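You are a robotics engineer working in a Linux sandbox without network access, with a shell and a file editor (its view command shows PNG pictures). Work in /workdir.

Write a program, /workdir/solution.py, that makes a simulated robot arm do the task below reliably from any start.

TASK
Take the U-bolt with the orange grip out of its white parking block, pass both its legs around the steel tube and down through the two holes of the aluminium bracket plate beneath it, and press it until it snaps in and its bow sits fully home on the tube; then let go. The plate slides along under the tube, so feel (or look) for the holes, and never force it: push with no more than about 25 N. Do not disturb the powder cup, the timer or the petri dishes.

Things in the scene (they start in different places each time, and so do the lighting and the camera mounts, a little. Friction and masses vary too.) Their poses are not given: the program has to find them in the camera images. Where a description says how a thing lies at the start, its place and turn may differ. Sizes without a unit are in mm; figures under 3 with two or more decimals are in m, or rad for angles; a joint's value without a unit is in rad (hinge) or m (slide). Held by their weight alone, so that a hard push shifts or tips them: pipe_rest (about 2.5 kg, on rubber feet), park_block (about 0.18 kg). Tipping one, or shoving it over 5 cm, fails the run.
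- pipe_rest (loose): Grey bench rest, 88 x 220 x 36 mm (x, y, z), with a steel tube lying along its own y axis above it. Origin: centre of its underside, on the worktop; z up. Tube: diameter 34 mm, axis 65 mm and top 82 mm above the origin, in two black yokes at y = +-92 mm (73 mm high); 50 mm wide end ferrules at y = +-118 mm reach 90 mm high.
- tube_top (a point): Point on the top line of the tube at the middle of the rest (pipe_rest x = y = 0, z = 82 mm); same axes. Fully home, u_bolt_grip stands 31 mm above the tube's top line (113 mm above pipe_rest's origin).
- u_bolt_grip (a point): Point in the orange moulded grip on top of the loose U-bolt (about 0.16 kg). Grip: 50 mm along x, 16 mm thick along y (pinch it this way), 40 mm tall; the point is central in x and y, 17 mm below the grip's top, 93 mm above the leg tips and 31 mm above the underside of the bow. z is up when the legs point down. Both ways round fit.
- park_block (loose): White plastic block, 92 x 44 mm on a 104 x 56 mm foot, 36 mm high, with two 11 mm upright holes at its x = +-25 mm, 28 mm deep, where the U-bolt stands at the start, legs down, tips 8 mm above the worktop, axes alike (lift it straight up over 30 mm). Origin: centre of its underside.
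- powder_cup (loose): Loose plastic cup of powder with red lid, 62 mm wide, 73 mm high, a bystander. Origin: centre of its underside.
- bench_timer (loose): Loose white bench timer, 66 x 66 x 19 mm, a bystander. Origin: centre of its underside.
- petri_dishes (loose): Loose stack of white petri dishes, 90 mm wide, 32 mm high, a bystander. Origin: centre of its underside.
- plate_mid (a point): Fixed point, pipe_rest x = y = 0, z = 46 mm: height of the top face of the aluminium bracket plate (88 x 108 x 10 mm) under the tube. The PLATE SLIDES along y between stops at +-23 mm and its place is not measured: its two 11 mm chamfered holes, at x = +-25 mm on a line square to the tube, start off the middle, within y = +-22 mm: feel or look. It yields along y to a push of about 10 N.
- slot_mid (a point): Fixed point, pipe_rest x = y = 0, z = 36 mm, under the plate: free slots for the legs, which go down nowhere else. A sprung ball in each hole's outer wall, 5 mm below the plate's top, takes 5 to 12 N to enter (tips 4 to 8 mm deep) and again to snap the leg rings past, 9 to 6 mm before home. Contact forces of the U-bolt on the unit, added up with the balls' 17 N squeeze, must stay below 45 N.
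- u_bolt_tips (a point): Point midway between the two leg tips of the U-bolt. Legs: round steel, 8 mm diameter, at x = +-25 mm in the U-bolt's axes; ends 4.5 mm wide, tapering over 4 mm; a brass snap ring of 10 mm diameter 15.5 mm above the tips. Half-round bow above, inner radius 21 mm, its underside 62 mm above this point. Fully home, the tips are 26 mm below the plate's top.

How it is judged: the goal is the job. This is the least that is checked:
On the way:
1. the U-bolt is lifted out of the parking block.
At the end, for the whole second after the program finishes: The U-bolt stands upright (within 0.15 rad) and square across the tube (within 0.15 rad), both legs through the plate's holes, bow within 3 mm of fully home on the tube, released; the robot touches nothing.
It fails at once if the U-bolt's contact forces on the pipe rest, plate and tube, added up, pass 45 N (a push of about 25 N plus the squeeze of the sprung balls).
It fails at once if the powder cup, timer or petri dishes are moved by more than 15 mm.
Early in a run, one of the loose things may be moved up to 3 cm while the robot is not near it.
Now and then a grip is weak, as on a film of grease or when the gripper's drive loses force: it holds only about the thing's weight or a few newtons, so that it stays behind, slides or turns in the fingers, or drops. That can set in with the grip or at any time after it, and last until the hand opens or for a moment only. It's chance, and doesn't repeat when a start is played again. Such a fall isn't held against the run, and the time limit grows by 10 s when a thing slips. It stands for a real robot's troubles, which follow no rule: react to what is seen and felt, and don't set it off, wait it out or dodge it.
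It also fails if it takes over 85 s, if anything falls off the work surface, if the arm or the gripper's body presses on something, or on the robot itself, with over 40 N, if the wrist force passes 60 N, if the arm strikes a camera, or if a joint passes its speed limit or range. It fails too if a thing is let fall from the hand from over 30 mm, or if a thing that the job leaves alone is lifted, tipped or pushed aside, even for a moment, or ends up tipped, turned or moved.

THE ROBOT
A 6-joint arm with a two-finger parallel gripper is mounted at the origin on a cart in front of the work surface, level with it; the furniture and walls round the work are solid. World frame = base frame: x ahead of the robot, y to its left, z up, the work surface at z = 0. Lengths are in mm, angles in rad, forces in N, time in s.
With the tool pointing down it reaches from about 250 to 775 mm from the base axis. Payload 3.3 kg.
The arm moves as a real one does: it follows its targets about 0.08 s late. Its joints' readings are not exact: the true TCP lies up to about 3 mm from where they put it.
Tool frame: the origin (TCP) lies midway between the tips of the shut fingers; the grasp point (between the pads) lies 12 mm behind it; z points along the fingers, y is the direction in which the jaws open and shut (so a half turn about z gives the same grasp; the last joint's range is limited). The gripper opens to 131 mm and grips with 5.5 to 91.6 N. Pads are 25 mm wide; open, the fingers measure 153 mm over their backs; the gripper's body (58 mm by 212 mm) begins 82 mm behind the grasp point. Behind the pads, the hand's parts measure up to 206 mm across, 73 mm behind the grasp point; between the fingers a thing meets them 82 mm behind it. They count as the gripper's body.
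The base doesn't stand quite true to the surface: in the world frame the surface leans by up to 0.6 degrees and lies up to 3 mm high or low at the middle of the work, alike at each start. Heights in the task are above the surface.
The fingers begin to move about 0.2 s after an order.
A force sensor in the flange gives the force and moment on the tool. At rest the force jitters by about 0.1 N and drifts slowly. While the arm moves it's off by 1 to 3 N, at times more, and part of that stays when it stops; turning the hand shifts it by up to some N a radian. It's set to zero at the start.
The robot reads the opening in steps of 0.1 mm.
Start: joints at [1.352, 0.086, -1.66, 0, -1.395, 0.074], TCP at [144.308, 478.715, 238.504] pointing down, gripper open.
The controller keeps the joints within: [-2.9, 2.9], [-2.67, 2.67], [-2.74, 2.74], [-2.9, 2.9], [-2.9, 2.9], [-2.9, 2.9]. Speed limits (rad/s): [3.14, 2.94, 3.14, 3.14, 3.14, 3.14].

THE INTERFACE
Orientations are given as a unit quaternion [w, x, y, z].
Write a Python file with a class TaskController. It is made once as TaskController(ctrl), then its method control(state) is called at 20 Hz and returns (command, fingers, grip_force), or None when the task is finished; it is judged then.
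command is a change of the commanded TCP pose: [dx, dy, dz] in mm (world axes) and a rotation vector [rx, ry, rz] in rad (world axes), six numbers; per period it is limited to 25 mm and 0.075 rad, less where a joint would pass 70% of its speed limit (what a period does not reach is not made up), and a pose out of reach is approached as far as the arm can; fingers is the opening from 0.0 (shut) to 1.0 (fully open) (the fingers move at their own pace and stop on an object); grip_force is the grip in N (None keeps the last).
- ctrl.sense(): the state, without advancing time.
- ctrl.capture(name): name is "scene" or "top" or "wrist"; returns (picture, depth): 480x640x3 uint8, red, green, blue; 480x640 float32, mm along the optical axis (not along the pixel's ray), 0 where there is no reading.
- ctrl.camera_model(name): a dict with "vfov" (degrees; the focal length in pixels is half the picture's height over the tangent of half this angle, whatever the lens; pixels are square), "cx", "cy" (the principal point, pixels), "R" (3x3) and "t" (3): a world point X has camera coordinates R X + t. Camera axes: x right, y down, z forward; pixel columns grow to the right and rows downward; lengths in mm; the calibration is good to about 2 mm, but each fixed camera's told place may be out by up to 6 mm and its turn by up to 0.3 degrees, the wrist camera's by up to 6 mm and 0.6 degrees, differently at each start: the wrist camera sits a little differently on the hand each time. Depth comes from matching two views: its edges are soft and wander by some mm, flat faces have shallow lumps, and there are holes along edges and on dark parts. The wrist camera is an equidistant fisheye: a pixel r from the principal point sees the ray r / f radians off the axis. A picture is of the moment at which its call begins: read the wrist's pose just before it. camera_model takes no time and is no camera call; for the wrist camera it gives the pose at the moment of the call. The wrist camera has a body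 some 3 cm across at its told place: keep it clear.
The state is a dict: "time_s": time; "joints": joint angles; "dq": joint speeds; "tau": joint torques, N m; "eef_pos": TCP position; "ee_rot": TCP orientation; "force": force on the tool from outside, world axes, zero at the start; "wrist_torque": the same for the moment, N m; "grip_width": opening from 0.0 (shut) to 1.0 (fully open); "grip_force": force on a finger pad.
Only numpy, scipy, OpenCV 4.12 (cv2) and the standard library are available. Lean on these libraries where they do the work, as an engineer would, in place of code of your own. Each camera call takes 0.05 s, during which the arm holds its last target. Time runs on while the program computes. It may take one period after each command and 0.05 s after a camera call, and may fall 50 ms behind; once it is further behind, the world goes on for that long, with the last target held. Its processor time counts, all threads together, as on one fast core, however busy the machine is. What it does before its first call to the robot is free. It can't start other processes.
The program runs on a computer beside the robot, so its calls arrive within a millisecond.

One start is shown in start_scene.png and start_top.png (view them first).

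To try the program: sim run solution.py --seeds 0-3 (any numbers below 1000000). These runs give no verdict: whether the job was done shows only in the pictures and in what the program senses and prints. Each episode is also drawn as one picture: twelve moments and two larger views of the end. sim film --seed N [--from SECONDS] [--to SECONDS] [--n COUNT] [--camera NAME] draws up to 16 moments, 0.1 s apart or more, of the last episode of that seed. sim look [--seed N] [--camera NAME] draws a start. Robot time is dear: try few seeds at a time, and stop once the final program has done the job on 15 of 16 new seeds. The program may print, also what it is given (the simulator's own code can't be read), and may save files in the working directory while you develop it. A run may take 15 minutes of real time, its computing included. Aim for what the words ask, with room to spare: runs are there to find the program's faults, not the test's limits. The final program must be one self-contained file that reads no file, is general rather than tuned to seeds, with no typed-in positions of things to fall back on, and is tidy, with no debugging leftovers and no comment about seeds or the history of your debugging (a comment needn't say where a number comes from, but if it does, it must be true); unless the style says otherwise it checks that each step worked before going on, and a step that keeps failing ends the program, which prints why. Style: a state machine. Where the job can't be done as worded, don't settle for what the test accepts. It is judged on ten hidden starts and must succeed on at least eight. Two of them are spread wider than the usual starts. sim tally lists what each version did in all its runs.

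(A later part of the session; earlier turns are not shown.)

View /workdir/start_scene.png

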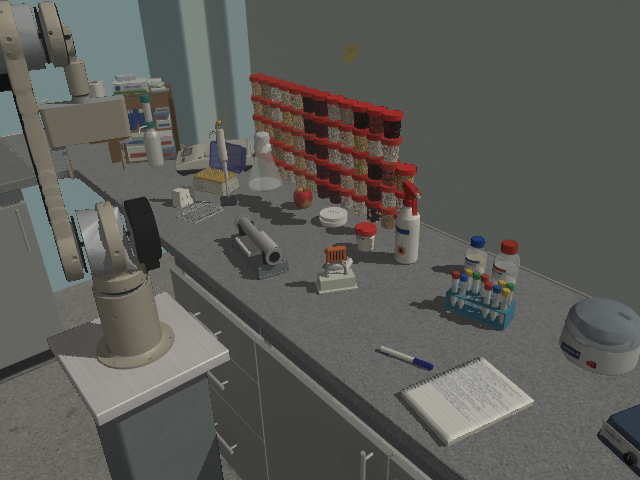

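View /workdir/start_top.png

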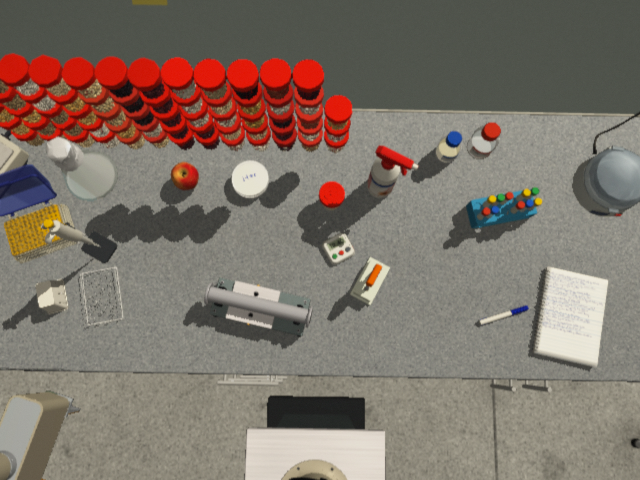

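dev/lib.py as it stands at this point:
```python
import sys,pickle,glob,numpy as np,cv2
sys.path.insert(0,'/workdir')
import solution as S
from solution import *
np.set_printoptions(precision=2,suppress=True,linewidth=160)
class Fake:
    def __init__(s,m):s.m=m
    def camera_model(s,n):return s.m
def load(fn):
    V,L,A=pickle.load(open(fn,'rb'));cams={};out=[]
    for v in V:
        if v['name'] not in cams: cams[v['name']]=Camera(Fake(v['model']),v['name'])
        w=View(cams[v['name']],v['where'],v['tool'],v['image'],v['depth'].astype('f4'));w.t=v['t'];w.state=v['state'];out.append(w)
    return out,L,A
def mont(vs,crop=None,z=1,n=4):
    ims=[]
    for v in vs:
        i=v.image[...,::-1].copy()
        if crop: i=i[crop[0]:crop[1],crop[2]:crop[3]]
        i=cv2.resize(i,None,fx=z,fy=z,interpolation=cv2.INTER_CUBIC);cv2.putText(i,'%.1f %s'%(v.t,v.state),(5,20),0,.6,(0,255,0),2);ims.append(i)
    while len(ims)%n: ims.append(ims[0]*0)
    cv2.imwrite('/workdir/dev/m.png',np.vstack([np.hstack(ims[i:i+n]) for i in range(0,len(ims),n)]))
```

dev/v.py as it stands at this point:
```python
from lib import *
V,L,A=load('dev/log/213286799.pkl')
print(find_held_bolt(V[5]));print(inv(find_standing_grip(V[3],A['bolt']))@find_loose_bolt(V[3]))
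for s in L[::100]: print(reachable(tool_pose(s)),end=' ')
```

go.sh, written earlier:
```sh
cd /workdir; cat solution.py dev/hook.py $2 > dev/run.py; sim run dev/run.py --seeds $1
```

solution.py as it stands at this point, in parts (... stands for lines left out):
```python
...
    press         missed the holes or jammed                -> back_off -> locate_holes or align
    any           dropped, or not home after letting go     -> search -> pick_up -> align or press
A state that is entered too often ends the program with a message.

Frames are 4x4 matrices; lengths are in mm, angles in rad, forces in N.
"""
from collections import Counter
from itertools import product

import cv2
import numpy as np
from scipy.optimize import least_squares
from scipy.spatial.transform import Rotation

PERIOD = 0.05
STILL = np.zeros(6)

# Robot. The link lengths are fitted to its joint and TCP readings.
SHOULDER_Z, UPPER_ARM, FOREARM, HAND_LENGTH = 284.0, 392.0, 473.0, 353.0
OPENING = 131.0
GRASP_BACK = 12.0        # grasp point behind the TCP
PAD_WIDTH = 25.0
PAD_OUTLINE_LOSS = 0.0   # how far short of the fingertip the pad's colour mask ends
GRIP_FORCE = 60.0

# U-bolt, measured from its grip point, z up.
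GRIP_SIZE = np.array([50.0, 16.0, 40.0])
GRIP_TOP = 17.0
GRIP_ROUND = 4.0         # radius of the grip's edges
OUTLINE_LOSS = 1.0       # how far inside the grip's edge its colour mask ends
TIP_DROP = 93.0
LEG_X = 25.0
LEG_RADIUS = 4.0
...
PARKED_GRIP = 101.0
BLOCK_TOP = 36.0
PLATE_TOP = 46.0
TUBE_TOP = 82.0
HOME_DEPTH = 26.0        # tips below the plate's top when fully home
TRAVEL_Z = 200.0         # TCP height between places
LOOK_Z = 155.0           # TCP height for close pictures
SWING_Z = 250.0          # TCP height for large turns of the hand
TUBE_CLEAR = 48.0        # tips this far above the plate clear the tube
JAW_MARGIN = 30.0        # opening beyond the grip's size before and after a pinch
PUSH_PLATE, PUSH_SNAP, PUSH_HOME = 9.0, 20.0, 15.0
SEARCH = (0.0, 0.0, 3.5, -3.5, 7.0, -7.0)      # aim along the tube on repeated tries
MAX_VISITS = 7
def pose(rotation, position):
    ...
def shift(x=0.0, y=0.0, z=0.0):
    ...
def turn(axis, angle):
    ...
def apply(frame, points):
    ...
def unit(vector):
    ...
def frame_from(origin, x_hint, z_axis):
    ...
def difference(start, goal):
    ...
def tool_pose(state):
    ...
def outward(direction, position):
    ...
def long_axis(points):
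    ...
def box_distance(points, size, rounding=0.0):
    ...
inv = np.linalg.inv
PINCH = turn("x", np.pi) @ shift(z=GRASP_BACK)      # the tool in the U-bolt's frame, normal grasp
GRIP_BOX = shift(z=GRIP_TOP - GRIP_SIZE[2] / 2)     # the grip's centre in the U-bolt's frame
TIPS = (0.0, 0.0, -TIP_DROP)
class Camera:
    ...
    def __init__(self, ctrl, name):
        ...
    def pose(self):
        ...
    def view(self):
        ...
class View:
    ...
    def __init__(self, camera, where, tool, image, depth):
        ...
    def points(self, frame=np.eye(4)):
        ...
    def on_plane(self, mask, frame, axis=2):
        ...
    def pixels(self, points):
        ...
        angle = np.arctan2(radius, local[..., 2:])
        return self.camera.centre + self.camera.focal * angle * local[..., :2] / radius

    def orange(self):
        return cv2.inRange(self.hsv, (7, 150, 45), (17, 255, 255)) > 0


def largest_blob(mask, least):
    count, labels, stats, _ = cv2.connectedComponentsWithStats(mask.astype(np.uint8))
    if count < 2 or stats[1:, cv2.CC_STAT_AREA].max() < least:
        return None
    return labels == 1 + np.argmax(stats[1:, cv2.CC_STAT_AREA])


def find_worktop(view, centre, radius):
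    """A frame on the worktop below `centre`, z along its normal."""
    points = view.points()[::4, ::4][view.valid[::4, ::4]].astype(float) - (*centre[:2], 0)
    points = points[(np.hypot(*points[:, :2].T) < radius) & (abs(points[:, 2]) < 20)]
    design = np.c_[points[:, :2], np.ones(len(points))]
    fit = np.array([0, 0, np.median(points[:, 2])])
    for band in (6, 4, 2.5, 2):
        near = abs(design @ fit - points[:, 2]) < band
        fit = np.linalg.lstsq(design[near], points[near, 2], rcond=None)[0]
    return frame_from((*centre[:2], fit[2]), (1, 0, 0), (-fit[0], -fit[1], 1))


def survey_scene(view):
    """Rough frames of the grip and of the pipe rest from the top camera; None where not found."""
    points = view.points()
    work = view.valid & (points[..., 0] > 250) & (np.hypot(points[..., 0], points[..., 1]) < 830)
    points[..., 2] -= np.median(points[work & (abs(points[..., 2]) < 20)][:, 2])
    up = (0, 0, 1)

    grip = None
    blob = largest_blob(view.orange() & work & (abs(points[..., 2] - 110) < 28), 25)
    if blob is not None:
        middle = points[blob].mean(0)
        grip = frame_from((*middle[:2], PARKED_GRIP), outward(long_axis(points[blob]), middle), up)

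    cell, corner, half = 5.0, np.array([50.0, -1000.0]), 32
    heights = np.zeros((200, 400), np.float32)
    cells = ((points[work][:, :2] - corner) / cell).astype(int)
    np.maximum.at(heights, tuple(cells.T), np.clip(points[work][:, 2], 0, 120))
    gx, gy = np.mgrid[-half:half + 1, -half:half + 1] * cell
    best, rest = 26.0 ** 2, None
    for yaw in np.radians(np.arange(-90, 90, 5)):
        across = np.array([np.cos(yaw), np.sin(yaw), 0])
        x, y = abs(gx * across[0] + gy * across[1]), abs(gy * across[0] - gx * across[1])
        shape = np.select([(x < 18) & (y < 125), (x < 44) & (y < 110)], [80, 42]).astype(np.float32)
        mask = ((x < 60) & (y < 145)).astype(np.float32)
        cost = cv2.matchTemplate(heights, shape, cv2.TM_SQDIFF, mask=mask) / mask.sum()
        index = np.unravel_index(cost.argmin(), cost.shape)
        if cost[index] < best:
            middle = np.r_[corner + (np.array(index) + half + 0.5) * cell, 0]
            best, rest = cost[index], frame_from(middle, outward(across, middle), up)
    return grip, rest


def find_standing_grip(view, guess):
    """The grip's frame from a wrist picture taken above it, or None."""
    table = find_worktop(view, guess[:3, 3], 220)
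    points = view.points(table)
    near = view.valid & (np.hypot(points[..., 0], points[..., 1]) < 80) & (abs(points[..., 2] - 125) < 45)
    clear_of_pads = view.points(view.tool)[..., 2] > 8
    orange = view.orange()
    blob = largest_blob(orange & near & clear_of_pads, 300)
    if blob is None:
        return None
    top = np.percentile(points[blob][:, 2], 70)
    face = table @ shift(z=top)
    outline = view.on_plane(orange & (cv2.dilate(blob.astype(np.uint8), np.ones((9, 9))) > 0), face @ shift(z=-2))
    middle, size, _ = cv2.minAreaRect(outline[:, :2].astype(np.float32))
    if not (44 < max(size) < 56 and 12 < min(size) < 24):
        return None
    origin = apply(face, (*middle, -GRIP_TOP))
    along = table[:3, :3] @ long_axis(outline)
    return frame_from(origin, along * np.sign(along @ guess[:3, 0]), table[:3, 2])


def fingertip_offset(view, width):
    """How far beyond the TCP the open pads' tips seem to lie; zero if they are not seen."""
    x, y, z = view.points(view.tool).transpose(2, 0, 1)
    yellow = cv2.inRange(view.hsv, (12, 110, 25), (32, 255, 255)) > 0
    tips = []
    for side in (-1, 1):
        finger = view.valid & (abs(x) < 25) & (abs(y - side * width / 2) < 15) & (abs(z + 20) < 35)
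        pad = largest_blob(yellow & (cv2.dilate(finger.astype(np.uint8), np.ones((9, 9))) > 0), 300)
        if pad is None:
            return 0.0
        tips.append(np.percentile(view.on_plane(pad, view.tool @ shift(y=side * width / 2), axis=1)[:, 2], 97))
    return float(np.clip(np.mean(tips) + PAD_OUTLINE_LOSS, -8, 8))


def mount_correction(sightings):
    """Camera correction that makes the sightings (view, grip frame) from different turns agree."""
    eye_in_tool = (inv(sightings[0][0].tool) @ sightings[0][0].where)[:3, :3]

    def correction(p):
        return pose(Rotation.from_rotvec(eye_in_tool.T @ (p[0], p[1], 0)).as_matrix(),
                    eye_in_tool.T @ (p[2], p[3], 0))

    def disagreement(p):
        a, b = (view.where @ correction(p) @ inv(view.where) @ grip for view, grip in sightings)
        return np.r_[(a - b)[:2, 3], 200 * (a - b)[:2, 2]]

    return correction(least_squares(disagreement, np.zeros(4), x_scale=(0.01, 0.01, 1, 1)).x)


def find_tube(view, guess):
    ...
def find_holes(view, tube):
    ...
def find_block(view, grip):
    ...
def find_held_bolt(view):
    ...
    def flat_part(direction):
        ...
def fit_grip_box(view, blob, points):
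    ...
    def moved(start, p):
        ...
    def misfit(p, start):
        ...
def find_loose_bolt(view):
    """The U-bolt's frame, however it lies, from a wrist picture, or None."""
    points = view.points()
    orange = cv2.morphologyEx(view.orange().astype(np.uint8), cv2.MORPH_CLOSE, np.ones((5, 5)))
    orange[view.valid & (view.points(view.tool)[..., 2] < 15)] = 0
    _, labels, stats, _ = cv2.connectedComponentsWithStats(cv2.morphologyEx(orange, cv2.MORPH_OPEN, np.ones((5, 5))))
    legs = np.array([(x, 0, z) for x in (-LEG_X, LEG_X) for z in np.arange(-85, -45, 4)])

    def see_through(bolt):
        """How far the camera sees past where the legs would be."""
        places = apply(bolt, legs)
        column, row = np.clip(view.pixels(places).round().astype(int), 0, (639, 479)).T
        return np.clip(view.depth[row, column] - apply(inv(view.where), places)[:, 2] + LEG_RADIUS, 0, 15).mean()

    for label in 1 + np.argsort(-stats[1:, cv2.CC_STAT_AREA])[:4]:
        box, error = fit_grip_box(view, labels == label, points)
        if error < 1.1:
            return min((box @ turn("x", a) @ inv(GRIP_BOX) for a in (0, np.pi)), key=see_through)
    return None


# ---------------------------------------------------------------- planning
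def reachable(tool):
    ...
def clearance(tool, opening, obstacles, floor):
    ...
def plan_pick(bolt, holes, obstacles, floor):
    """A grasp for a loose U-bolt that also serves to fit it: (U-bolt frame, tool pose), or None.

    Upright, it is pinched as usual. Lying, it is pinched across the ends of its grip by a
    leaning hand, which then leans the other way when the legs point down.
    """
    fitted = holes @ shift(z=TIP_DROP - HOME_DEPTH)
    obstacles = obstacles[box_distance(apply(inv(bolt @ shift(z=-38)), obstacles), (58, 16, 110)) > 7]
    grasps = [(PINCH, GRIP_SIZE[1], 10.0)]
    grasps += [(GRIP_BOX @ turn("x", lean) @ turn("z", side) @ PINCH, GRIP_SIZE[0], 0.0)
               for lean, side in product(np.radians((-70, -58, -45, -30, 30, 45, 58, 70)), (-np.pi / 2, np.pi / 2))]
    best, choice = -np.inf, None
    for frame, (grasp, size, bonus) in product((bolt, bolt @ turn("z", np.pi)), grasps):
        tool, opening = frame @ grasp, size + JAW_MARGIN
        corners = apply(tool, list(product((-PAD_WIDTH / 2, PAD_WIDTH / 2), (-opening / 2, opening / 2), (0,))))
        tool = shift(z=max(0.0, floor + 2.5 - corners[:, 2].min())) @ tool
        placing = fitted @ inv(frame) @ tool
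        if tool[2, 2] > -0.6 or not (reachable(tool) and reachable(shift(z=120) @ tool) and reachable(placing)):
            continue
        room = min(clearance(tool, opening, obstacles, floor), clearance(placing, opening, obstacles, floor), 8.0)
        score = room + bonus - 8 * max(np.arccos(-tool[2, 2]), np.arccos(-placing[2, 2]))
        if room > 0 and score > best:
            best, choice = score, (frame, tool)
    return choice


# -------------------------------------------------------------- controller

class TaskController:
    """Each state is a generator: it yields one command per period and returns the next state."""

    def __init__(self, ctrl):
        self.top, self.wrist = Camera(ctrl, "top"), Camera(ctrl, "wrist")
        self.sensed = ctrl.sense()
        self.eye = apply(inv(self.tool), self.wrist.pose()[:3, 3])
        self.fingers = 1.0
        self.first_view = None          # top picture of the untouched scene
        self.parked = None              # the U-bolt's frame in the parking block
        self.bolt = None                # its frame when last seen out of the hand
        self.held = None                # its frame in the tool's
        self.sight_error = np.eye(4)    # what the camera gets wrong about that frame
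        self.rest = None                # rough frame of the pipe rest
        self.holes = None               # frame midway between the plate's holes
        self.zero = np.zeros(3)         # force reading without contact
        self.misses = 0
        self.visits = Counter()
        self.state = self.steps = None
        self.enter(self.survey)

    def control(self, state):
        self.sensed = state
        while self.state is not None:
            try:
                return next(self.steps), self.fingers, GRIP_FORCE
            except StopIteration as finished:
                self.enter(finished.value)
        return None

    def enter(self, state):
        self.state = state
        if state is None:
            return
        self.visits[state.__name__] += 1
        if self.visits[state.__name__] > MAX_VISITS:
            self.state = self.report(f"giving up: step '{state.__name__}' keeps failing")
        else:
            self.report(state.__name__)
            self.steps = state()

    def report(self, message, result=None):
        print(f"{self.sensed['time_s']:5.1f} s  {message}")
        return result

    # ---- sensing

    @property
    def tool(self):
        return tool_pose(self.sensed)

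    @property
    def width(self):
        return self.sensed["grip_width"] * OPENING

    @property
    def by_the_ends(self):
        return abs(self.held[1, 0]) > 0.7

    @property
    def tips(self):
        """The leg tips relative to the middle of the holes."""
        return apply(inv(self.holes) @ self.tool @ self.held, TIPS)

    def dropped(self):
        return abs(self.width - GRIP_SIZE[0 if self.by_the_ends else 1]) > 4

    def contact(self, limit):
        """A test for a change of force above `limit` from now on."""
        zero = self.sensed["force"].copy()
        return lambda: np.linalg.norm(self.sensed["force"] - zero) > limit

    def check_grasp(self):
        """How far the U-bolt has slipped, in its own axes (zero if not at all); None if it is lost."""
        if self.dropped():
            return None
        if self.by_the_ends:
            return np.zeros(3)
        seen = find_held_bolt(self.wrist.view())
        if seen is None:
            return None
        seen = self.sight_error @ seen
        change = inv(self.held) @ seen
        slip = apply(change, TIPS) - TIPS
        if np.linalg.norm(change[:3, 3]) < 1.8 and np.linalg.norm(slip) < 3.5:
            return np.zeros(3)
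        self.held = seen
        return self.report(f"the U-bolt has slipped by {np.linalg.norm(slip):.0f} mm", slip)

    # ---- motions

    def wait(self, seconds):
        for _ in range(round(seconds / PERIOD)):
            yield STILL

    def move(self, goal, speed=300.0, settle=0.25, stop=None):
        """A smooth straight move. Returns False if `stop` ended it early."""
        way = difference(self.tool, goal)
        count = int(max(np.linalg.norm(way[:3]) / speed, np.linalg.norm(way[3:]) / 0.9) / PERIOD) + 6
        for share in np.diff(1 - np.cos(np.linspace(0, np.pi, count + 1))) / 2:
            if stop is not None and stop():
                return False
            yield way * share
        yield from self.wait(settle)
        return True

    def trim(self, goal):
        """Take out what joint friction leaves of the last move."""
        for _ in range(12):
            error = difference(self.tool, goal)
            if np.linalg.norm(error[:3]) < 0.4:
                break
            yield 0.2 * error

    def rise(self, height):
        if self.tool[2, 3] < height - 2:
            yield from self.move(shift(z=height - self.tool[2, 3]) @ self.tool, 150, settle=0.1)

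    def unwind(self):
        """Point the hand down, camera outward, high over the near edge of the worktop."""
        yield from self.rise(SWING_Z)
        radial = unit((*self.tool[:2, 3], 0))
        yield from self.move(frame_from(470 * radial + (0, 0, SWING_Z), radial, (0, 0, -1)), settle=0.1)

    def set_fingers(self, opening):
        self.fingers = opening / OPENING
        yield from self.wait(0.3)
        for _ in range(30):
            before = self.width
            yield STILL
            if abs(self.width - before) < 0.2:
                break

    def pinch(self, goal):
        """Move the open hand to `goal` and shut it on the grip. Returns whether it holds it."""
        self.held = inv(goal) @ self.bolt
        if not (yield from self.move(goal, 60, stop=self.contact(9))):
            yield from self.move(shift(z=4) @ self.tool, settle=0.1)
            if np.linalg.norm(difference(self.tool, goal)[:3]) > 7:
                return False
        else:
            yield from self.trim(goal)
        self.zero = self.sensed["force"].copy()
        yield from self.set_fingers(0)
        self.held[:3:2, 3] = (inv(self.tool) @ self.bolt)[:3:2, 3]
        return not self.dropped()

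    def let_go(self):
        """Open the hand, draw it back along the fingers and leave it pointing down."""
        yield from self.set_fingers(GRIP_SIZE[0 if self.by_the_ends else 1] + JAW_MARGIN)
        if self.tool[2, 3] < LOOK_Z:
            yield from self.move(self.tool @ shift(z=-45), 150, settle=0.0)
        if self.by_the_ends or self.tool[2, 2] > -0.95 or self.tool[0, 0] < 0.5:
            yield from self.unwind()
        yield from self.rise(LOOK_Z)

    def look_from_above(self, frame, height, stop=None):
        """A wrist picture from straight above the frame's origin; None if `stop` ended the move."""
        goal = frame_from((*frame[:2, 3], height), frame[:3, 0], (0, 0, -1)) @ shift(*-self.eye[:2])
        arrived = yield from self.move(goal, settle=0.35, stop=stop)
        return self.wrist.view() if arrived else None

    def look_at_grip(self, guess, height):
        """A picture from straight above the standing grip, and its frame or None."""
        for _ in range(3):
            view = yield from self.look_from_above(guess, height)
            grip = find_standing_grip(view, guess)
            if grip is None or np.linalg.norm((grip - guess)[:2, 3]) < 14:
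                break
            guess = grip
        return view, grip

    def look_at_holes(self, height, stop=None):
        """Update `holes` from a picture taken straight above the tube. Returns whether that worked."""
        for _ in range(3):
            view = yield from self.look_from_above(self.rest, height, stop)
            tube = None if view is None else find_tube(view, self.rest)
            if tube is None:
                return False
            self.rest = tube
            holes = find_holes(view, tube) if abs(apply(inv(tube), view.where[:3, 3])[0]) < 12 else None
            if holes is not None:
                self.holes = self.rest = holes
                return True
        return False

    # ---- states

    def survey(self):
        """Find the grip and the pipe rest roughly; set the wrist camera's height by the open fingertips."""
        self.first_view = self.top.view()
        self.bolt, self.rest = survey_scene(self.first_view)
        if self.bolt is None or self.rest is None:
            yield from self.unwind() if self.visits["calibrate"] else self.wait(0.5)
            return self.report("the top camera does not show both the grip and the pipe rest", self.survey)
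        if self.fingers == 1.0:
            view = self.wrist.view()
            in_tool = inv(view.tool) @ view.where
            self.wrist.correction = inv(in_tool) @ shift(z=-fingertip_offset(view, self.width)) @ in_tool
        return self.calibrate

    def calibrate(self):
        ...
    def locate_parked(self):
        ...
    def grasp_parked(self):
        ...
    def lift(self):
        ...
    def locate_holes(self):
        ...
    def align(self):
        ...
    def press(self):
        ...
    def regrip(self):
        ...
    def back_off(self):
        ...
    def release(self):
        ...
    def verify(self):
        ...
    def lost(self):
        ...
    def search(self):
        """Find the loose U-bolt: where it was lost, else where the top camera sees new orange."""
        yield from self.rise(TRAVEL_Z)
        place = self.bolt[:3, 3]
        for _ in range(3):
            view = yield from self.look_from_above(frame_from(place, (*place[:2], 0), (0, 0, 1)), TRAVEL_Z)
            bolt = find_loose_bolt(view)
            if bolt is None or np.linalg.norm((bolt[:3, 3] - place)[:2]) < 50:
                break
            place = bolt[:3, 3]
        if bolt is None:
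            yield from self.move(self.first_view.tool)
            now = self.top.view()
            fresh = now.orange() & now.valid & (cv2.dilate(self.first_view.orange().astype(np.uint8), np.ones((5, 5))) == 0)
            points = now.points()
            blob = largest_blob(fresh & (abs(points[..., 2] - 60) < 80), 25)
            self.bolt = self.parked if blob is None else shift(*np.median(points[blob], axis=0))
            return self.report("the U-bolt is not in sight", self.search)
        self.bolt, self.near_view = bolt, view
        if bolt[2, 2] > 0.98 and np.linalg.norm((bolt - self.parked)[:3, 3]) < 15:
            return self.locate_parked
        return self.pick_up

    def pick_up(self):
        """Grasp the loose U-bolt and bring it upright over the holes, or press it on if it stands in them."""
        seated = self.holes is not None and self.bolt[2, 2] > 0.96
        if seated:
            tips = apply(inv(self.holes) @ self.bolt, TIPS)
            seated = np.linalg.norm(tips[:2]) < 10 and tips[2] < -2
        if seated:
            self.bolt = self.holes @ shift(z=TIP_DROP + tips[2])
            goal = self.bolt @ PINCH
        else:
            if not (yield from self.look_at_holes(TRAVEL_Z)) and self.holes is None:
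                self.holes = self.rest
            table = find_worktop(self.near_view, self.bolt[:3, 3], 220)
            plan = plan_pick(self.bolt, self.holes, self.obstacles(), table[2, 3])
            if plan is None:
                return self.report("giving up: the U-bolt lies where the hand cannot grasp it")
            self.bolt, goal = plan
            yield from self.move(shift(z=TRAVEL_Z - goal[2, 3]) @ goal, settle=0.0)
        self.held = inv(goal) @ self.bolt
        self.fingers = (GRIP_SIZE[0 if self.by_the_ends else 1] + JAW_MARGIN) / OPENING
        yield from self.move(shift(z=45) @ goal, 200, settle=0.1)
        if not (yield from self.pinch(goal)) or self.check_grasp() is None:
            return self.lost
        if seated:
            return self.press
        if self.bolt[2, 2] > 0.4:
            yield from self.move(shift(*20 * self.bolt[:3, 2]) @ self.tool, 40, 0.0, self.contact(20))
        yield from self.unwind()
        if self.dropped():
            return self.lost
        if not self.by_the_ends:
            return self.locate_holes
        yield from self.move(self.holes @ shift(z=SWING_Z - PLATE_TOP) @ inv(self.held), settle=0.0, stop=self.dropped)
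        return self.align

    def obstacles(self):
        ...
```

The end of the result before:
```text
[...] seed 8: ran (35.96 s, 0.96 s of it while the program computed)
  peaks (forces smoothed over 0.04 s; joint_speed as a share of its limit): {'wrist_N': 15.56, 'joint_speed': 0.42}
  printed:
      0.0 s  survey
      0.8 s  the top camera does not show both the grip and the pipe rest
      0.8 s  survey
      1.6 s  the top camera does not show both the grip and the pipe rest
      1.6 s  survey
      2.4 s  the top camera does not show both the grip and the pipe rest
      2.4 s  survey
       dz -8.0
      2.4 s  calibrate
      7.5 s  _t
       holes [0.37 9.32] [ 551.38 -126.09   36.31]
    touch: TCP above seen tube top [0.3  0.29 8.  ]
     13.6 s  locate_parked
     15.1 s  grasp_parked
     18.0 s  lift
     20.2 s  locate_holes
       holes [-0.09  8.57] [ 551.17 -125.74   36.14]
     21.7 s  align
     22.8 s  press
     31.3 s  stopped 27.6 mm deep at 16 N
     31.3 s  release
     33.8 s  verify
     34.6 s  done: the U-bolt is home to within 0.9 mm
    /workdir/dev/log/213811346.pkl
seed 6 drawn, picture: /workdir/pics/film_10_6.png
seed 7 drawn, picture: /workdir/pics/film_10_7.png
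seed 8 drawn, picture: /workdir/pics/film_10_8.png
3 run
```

```bash
cd /workdir; cat > dev/v.py <<'E'
from lib import *
ims=[]
for f in ('213802579','213803781','213811346'):
    V,L,A=load(f'dev/log/{f}.pkl')
    print([ (v.camera.name,v.state) for v in V][:6])
    view=[v for v in V if v.camera.name=='wrist'][0];width=131
    x, y, z = view.points(view.tool).transpose(2, 0, 1)
    yellow = cv2.inRange(view.hsv, (12, 110, 25), (32, 255, 255)) > 0
    for side in (-1, 1):
        finger = view.valid & (abs(x) < 25) & (abs(y - side * width / 2) < 15) & (abs(z + 20) < 35)
        pad = largest_blob(yellow & (cv2.dilate(finger.astype(np.uint8), np.ones((9, 9))) > 0), 300)
        p=view.on_plane(pad, view.tool @ shift(y=side * width / 2), axis=1)
        print(view.t,side,np.percentile(p[:,2],[1,50,97,99.5]),np.percentile(p[:,0],[1,99]),'depth y',np.median(y[pad&view.valid]),np.percentile(z[pad&view.valid],[50,90,97]))
    ims.append(view)
    for v in V:
        if v.camera.name=='top':
            print([r is None for r in survey_scene(v)]);last=v
mont(ims+[last],(200,380,150,560),2,2)
E
python3 dev/v.py; sim look --seed 8 --camera top
```

View /workdir/dev/m.png

```text
[('top', 'survey'), ('wrist', 'survey'), ('wrist', 'calibrate'), ('wrist', 'calibrate'), ('wrist', '_t'), ('wrist', '_t')]
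0.4083 -1 [-55.35 -29.99  -2.93  -0.93] [-14.45  10.97] depth y -63.698776 [-35.52 -13.86  -3.09]
0.4083 1 [-61.17 -38.55 -14.89 -13.19] [-8.14 13.9 ] depth y 68.243324 [-33.06 -13.14  -6.72]
[False, False]
[('top', 'survey'), ('wrist', 'survey'), ('wrist', 'calibrate'), ('wrist', 'calibrate'), ('wrist', '_t'), ('wrist', 'locate_parked')]
0.4 -1 [-59.9  -35.65 -11.55  -9.75] [-9.28 14.3 ] depth y -66.76851 [-32.41 -11.46  -5.15]
0.4 1 [-52.88 -29.01  -5.37  -3.5 ] [-10.76  11.95] depth y 65.18184 [-29.68 -10.22  -5.76]
[False, False]
[('top', 'survey'), ('top', 'survey'), ('top', 'survey'), ('top', 'survey'), ('wrist', 'survey'), ('wrist', 'calibrate')]
2.7083 -1 [-61.03 -37.19 -11.84  -9.92] [-9.3  14.21] depth y -67.3318 [-32.23 -10.47  -1.65]
2.7083 1 [-52.76 -29.14  -4.49  -2.59] [-13.5    9.87] depth y 64.760895 [-30.98 -10.16  -3.3 ]
[True, False]
[True, False]
[True, False]
[False, False]
picture: /workdir/pics/look_8.png
```

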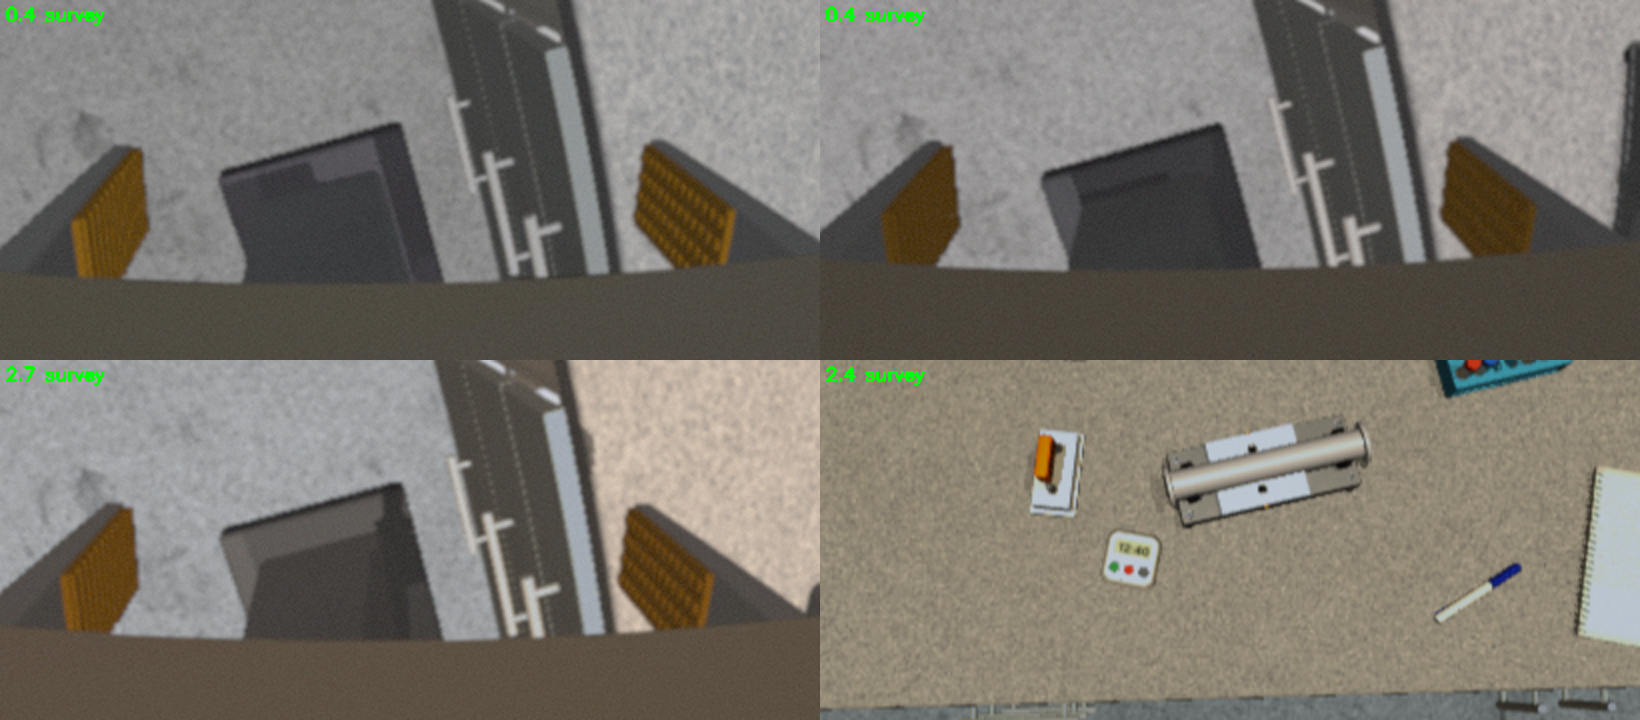

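```bash
cd /workdir; cat > dev/v.py <<'E'
from lib import *
for f in ('213802579','213803781','213811346','213526068','213525327','213521964'):
    V,L,A=load(f'dev/log/{f}.pkl');print(f)
    H=A.get('holes',A['rest'])
    for v in V:
        if v.camera.name=='top':
            p=v.points();m=v.orange()&(abs(p[...,1])<420)&(p[...,0]<680);m=largest_blob(v.orange()&(np.mgrid[:480,:640][1]>130)&(np.mgrid[:480,:640][0]>195),10)
            if f=='213811346':print('  top',m.sum(),(m&v.valid).sum(),np.percentile(p[m&v.valid][:,2],[10,50,90]))
        elif v.state in('locate_holes','_t','verify'):
            t=find_worktop(v,H[:3,3],220);t=frame_from(t[:3,3],H[:3,0],t[:3,2]);x,y,z=v.points(t).transpose(2,0,1)
            print('  ',v.state,v.tool[2,3].round(),'table',t[2,3].round(2),'near',np.median(z[v.valid&(abs(abs(x)-62)<10)&(abs(y)<60)&(abs(z)<8)]).round(2),'plate',np.median(z[v.valid&(abs(abs(x)-33)<6)&(abs(abs(y)-30)<15)&(abs(z-46)<8)]).round(2),'tube',np.median(z[v.valid&(abs(x)<3)&(abs(abs(y)-40)<25)&(abs(z-82)<8)]).round(2))
        elif v.state in('locate_parked','calibrate'):
            o=largest_blob(v.orange()&(v.points(v.tool)[...,2]>8)&(v.points()[...,2]>95)&v.valid,100);c=np.median(v.points()[o],0);t=find_worktop(v,c,220);x,y,z=v.points(t).transpose(2,0,1)
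            print('  ',v.state,v.tool[2,3].round(),'table',t[2,3].round(2),'block',np.median(z[v.valid&(np.hypot(x,y)<45)&(abs(z-36)<4)]).round(2),'grip',np.percentile(z[o],[50,70]))
E
python3 dev/v.py
```

```text
213802579
   calibrate 201.0 table -7.43 block 36.07 grip [115.97 117.21]
   calibrate 200.0 table -7.93 block 36.02 grip [115.48 116.69]
   _t 170.0 table -6.99 near 0.09 plate 46.41 tube 82.4
   _t 169.0 table -6.9 near 0.15 plate 46.52 tube 82.44
   locate_parked 155.0 table -7.75 block 36.13 grip [116.23 117.08]
   locate_holes 201.0 table -7.2 near 0.15 plate 46.52 tube 82.37
   verify 165.0 table -7.03 near 0.15 plate 46.42 tube 82.42
213803781
   calibrate 201.0 table -11.16 block 36.15 grip [117.74 118.28]
   calibrate 200.0 table -10.64 block 36.18 grip [117.74 118.31]
   _t 170.0 table -11.31 near 0.05 plate 46.53 tube 82.58
   locate_parked 156.0 table -10.31 block 36.19 grip [117.8  118.33]
   locate_holes 201.0 table -11.63 near 0.1 plate 46.55 tube 82.49
   verify 165.0 table -11.36 near 0.05 plate 46.53 tube 82.6
213811346
  top 86 44 [ 62.66  81.05 101.98]
  top 92 15 [64.48 83.36 98.98]
  top 115 83 [ 54.29  78.86 101.74]
  top 114 91 [51.6  77.14 95.34]
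   calibrate 201.0 table -9.94 block 35.92 grip [117.23 117.89]
   calibrate 200.0 table -10.52 block 35.97 grip [115.83 116.81]
   _t 170.0 table -9.67 near 0.01 plate 46.4 tube 82.3
   locate_parked 155.0 table -10.39 block 36.02 grip [115.62 116.64]
   locate_holes 200.0 table -9.87 near 0.06 plate 46.43 tube 82.47
   verify 165.0 table -9.75 near 0.05 plate 46.44 tube 82.44
213526068
   calibrate 200.0 table -6.43 block 36.05 grip [116.96 117.89]
   calibrate 200.0 table -6.19 block 36.11 grip [116.18 117.24]
   locate_parked 151.0 table -5.85 block 36.15 grip [116.52 117.5 ]
   locate_holes 201.0 table -6.94 near 0.04 plate 46.58 tube 82.62
   locate_holes 202.0 table -7.15 near 0.06 plate 46.62 tube 82.52
   verify 161.0 table -6.88 near 0.08 plate 46.57 tube 82.49
213525327
   calibrate 201.0 table -4.28 block 35.94 grip [117.37 117.89]
   calibrate 199.0 table -4.79 block 36.04 grip [117.11 117.7 ]
   locate_parked 152.0 table -4.68 block 36.03 grip [117.15 117.78]
   locate_holes 201.0 table -3.72 near 0.04 plate 46.34 tube 82.36
   verify 162.0 table -3.76 near 0.02 plate 46.44 tube 82.3
213521964
   calibrate 200.0 table 0.89 block 35.83 grip [115.33 116.43]
   calibrate 200.0 table 1.03 block 35.94 grip [116.95 117.49]
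   locate_parked 151.0 table 1.05 block 35.93 grip [116.85 117.4 ]
   locate_holes 201.0 table 0.21 near 0.14 plate 46.33 tube 82.06
   locate_holes 200.0 table 0.34 near 0.1 plate 46.28 tube 82.0
   verify 161.0 table 0.33 near 0.04 plate 46.28 tube 82.0
```

```bash
cd /workdir; cat > dev/v.py <<'E'
from lib import *
for f in sorted(glob.glob('dev/log/*.pkl')):
    V,L,A=load(f);v=V[0];p=v.points()
    n,l,s,_=cv2.connectedComponentsWithStats(v.orange().astype('u1'));print(f)
    for k in range(1,n):
        if s[k,4]>=20:
            m=l==k;q=v.on_plane(m,shift(z=108))
            if np.hypot(*q.mean(0)[:2])>900:continue
            d=(cv2.dilate(m.astype('u1'),np.ones((5,5)))>0)&v.valid
            print('  ',s[k,4],q.mean(0)[:2],np.sort(cv2.minAreaRect(q[:,:2].astype('f4'))[1]),np.percentile(p[d][:,2],[50,95]),np.median(v.hsv[m],0))
E
python3 dev/v.py
```

```text
dev/log/213286799.pkl
   88 [877.05 172.65] [27.06 47.92] [223.03 266.24] [ 14.  192.   92.5]
   78 [842.83 162.42] [23.05 46.85] [155.5  200.88] [ 12.  201.   85.5]
   80 [840.84 -28.54] [20.82 44.38] [154.07 193.62] [ 13. 182.  81.]
   49 [840.07  32.76] [11.89 35.48] [158.03 194.85] [  7. 189.  67.]
   21 [789.98  28.89] [ 7.13 34.86] [ 4.68 44.3 ] [ 11. 166.  77.]
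   282 [715.97 330.38] [42.68 63.07] [45.2  53.52] [ 11.  212.  157.5]
   204 [ 558.93 -274.95] [20.26 50.89] [ 70.36 107.37] [ 13. 255. 194.]
   25 [ 43.1  567.12] [ 8.  20.8] [258.57 312.64] [ 17. 230.  61.]
dev/log/213521964.pkl
   75 [882.08 163.01] [26.81 48.95] [241.54 286.24] [ 14. 185.  93.]
   75 [847.75 151.21] [23.77 47.48] [156.34 201.2 ] [ 14. 189.  85.]
   66 [845.91 -40.33] [19.12 42.9 ] [170.88 209.43] [ 12.  171.5  73. ]
   21 [845.6   16.41] [ 7.03 18.65] [162.04 190.02] [  7. 175.  74.]
   238 [718.71 320.52] [37.5  62.56] [52.   61.26] [ 11.  203.5 161.5]
   174 [ 437.49 -185.61] [17.65 50.99] [ 81.07 114.19] [ 12.  252.  223.5]
dev/log/213525327.pkl
   75 [855.5  156.91] [25.17 45.5 ] [172.63 220.02] [ 13. 193.  76.]
   67 [852.97 -34.85] [20.13 42.97] [169.27 213.29] [ 13. 174.  72.]
   36 [851.35  27.2 ] [10.06 33.37] [159.36 186.47] [  7.  185.   68.5]
   253 [724.36 326.47] [38.44 64.8 ] [60.62 70.52] [ 11. 208. 170.]
   192 [657.14 270.66] [23.42 51.77] [ 89.78 123.3 ] [ 12.  255.  192.5]
dev/log/213526068.pkl
   78 [882.03 163.74] [27.13 48.32] [227.92 272.84] [ 14.  192.5  73. ]
   70 [846.67 153.37] [24.82 46.65] [165.21 203.82] [ 12. 198.  69.]
   71 [844.62 -35.87] [21.58 43.23] [156.16 198.03] [ 13. 180.  59.]
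   23 [843.76  18.29] [ 7.57 16.7 ] [177.48 209.27] [  7. 189.  62.]
   231 [717.17 322.46] [37.48 63.71] [52.98 61.  ] [ 11. 211. 172.]
   145 [ 560.41 -266.96] [16.42 55.07] [ 90.92 115.96] [ 14. 254. 180.]
dev/log/213802579.pkl
   94 [883.77 165.87] [25.64 47.65] [234.18 281.34] [ 14. 177.  67.]
   89 [848.91 154.73] [23.97 46.55] [162.02 203.97] [ 14. 179.  64.]
   26 [848.7  -27.56] [12.25 21.74] [169.96 207.88] [ 12.  161.5  69. ]
   211 [719.12 323.77] [38.94 58.13] [55.21 63.12] [ 11. 196. 150.]
   116 [553.92 200.42] [18.1  49.64] [ 99.67 117.03] [ 13. 214. 157.]
dev/log/213803781.pkl
   65 [850.03 157.35] [25.84 47.25] [152.76 201.84] [ 12. 199.  66.]
   31 [847.91 -24.46] [ 8.84 33.46] [146.03 183.23] [ 12. 177.  56.]
   23 [848.57  20.94] [11.47 25.11] [166.23 200.48] [  7. 188.  55.]
   252 [719.83 326.86] [38.34 60.96] [44.73 55.57] [ 11. 210. 145.]
   169 [ 568.61 -253.67] [22.94 49.88] [ 60.92 106.84] [ 14. 255. 171.]
dev/log/213811346.pkl
   45 [881.4  173.38] [17.6  28.61] [207.89 237.87] [ 13. 192.  78.]
   79 [848.48 152.63] [24.7  45.67] [156.71 197.55] [ 14. 197.  78.]
   97 [847.14 -39.3 ] [21.86 45.41] [163.24 203.67] [ 14. 183.  72.]
   31 [846.2   17.36] [ 9.98 22.64] [147.3  185.65] [  8. 188.  70.]
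   245 [717.68 322.44] [37.45 60.46] [41.79 51.81] [ 12. 213. 180.]
   86 [541.87 108.86] [17.76 51.44] [ 71.39 104.28] [ 13.  244.5 174.5]
```

```bash
cd /workdir; python3 - <<'E'
s=open('solution.py').read()
def rep(a,b):
    global s
    assert s.count(a)==1,a
    s=s.replace(a,b)
s=s[:s.index('def fingertip_offset')]+s[s.index('def mount_correction'):]
rep("PAD_OUTLINE_LOSS = 0.0   # how far short of the fingertip the pad's colour mask ends\n","")
a=s.index("        if self.fingers == 1.0:");b=s.index("        return self.calibrate\n",a);s=s[:a]+s[b:]
rep("roughly; set the wrist camera's height by the open fingertips.","roughly.")
a=s.index("    grip = None\n    blob = largest_blob(view.orange() & work");b=s.index("    cell, corner, half")
s=s[:a]+'''    grip = None
    for blob in blobs(view.orange(), 30):
        outline = view.on_plane(blob, shift(z=PARKED_GRIP + 7))
        middle = outline.mean(0)
        short, long = sorted(cv2.minAreaRect(outline[:, :2].astype(np.float32))[1])
        heights = points[grown(blob, 5) & work][:, 2]
        if short < 33 and 35 < long < 68 and len(heights) > 15 and 80 < np.percentile(heights, 95) < 145:
            grip = frame_from((*middle[:2], PARKED_GRIP), outward(long_axis(outline), middle), up)
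            break

'''+s[b:]
a=s.index("def largest_blob");b=s.index("def find_worktop")
s=s[:a]+'''def blobs(mask, least):
    """The mask's connected parts of at least so many pixels, largest first."""
    _, labels, stats, _ = cv2.connectedComponentsWithStats(mask.astype(np.uint8))
    areas = stats[1:, cv2.CC_STAT_AREA]
    return (labels == index + 1 for index in np.argsort(-areas) if areas[index] >= least)


def largest_blob(mask, least):
    return next(blobs(mask, least), None)


def grown(mask, size):
    return cv2.dilate(mask.astype(np.uint8), np.ones((size, size))) > 0


'''+s[b:]
rep("    top = np.percentile(points[blob][:, 2], 70)\n    face = table @ shift(z=top)\n","    heights = points[blob][:, 2]\n    face = table @ shift(z=np.median(heights[heights > np.percentile(heights, 90) - 1.5]))\n")
rep("orange & (cv2.dilate(blob.astype(np.uint8), np.ones((9, 9))) > 0)","orange & grown(blob, 9)")
rep("12 < min(size) < 24","12 < min(size) < 26")
rep("    _, labels, stats, _ = cv2.connectedComponentsWithStats(cv2.morphologyEx(orange, cv2.MORPH_OPEN, np.ones((5, 5))))\n","")
rep("""    for label in 1 + np.argsort(-stats[1:, cv2.CC_STAT_AREA])[:4]:
        box, error = fit_grip_box(view, labels == label, points)
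""","""    for blob in islice(blobs(cv2.morphologyEx(orange, cv2.MORPH_OPEN, np.ones((5, 5))), 300), 4):
        box, error = fit_grip_box(view, blob, points)
""")
rep("import product","import islice, product")
rep("(cv2.dilate(self.first_view.orange().astype(np.uint8), np.ones((5, 5))) == 0)","~grown(self.first_view.orange(), 5)")
rep('''    # ---- states
''','''    def feel_height(self):
        """Touch the tube to learn how far too high the wrist camera sees things, and correct it."""
        away = -np.copysign(55, apply(inv(self.holes), self.bolt[:3, 3])[1])
        near = np.linalg.norm((self.bolt - self.holes)[:2, 3]) < 150
        spot = self.holes @ shift(y=away if near else 0, z=TUBE_TOP - PLATE_TOP) @ turn("x", np.pi)
        self.fingers = 0.0
        yield from self.move(spot @ shift(z=-80), settle=0.0)
        yield from self.move(spot @ shift(z=-9), 120, stop=self.contact(10))
        touched, excess = self.contact(3), 0.0
        for _ in range(50):
            if touched():
                excess = (inv(spot) @ self.tool)[2, 3]
                break
            yield np.r_[0.4 * spot[:3, 2], 0, 0, 0]
        excess = excess if abs(excess) < 8 else 0.0
        in_tool = inv(self.tool) @ self.wrist.pose()
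        self.wrist.correction = self.wrist.correction @ inv(in_tool) @ shift(z=excess) @ in_tool
        self.sight_error = shift(z=excess) @ self.sight_error @ shift(z=-excess)
        for frame in (self.holes, self.bolt, self.parked, self.near_view.where):
            frame[2, 3] -= excess
        self.height_felt = True
        yield from self.rise(TRAVEL_Z)

    # ---- states
''')
rep("""                self.holes = self.rest
            table""","""                self.holes = self.rest
            if not self.height_felt:
                yield from self.feel_height()
            table""")
rep("        self.misses = 0\n","        self.near_view = None           # wrist picture of the loose U-bolt\n        self.height_felt = False\n        self.misses = 0\n")
open('solution.py','w').write(s)
h=open('dev/hook.py').read()
a=h.index('_fo=');b=h.index('_fh=');h=h[:a]+h[b:]
h+='''
_fl=find_loose_bolt
def find_loose_bolt(v):
    r=_fl(v)
    if r is not None: print('   loose',r[:3,3],'z',r[:3,2],'x',r[:3,0])
    return r
_pp=plan_pick
def plan_pick(b,h,o,f):
    r=_pp(b,h,o,f)
    if r is not None: print('   plan tool z',r[1][:3,2],'x',r[1][:3,0],r[1][:3,3],'floor',round(f,1),'holes',h[:3,3])
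    return r
'''
open('dev/hook.py','w').write(h)
E
cat > dev/drop.py <<'E'
_c2=TaskController.control;_S={}
def _c3(self,st):
    r=_c2(self,st)
    if r is None: return r
    if self.state.__name__==DROP_STATE: _S.setdefault('t',st['time_s'])
    if 't' in _S and DROP_AT<st['time_s']-_S['t']<DROP_AT+0.25: return r[0],26/131,r[2]
    return r
TaskController.control=_c3
E
(echo "DROP_STATE='locate_holes';DROP_AT=0.4"; cat dev/drop.py) > dev/d1.py; sh dev/go.sh 9-11 dev/d1.py
```

```text
seed 9: ran (46.14 s, 0.29 s of it while the program computed)
  peaks (forces smoothed over 0.04 s; joint_speed as a share of its limit): {'wrist_N': 2.23, 'joint_speed': 0.43}
  printed:
      0.1 s  survey
      0.1 s  calibrate
      5.7 s  locate_parked
      6.6 s  grasp_parked
     11.4 s  the grasp missed
     11.4 s  locate_parked
     12.2 s  grasp_parked
     17.0 s  the grasp missed
     17.0 s  locate_parked
     17.8 s  grasp_parked
     22.6 s  the grasp missed
     22.6 s  locate_parked
     23.4 s  grasp_parked
     28.1 s  the grasp missed
     28.1 s  locate_parked
     29.0 s  grasp_parked
     33.7 s  the grasp missed
     33.7 s  locate_parked
     34.5 s  grasp_parked
     39.3 s  the grasp missed
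     39.3 s  locate_parked
     40.1 s  grasp_parked
     44.8 s  the grasp missed
     44.8 s  giving up: step 'locate_parked' keeps failing
    /workdir/dev/log/213982293.pkl
seed 10: ran (24.1 s, 0.6 s of it while the program computed)
  peaks (forces smoothed over 0.04 s; joint_speed as a share of its limit): {'wrist_N': 7.82, 'joint_speed': 0.41}
  printed:
      0.1 s  survey
      0.1 s  calibrate
      4.7 s  locate_parked
      5.6 s  grasp_parked
      8.6 s  lift
     10.7 s  locate_holes
     11.4 s  lost
     11.4 s  the U-bolt is no longer in the hand
     11.9 s  search
     14.9 s  the U-bolt is not in sight
     14.9 s  search
       loose [369.3   60.94   4.41] z [-0.82 -0.57  0.09] x [-0.57  0.82  0.  ]
     17.2 s  pick_up
       holes [-0.07 18.01] [ 538.33 -306.67   41.49]
     22.7 s  giving up: the U-bolt lies where the hand cannot grasp it
    /workdir/dev/log/213938930.pkl
seed 11: ran (58.95 s, 0.9 s of it while the program computed)
  peaks (forces smoothed over 0.04 s; joint_speed as a share of its limit): {'wrist_N': 22.23, 'joint_speed': 0.65}
  printed:
      0.0 s  survey
      0.1 s  calibrate
      4.8 s  locate_parked
      5.7 s  grasp_parked
      8.7 s  lift
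     10.8 s  locate_holes
     11.4 s  lost
     11.4 s  the U-bolt is no longer in the hand
     12.0 s  search
       loose [476.25 -16.32  25.61] z [-0.47 -0.83  0.3 ] x [ 0.87 -0.5  -0.02]
       loose [477.95 -15.75  25.51] z [-0.48 -0.83  0.29] x [ 0.86 -0.51 -0.02]
     14.3 s  pick_up
       holes [ 0.2  10.81] [ 572.19 -245.56   41.89]
       plan tool z [ 0.12  0.24 -0.96] x [-0.5  -0.83 -0.27] [480.79 -10.38  15.73] floor -1.9 holes [ 572.19 -245.56   44.53]
     33.2 s  align
     34.2 s  press
     42.7 s  stopped 21.5 mm deep at 19 N
     42.7 s  release
     48.2 s  verify
     49.3 s  the U-bolt stands 1 mm proud
     49.3 s  search
       loose [ 575.37 -249.12  111.77] z [0.07 0.04 1.  ] x [-0.93  0.36  0.05]
     50.6 s  pick_up
     53.6 s  the U-bolt has slipped by 2 mm
     53.6 s  press
     54.4 s  stopped 26.4 mm deep at 18 N
     54.4 s  release
     56.8 s  verify
     57.6 s  done: the U-bolt is home to within 0.5 mm
    /workdir/dev/log/213976242.pkl
seed 9 drawn, picture: /workdir/pics/film_13_9.png
seed 10 drawn, picture: /workdir/pics/film_13_10.png
seed 11 drawn, picture: /workdir/pics/film_13_11.png
3 run
```

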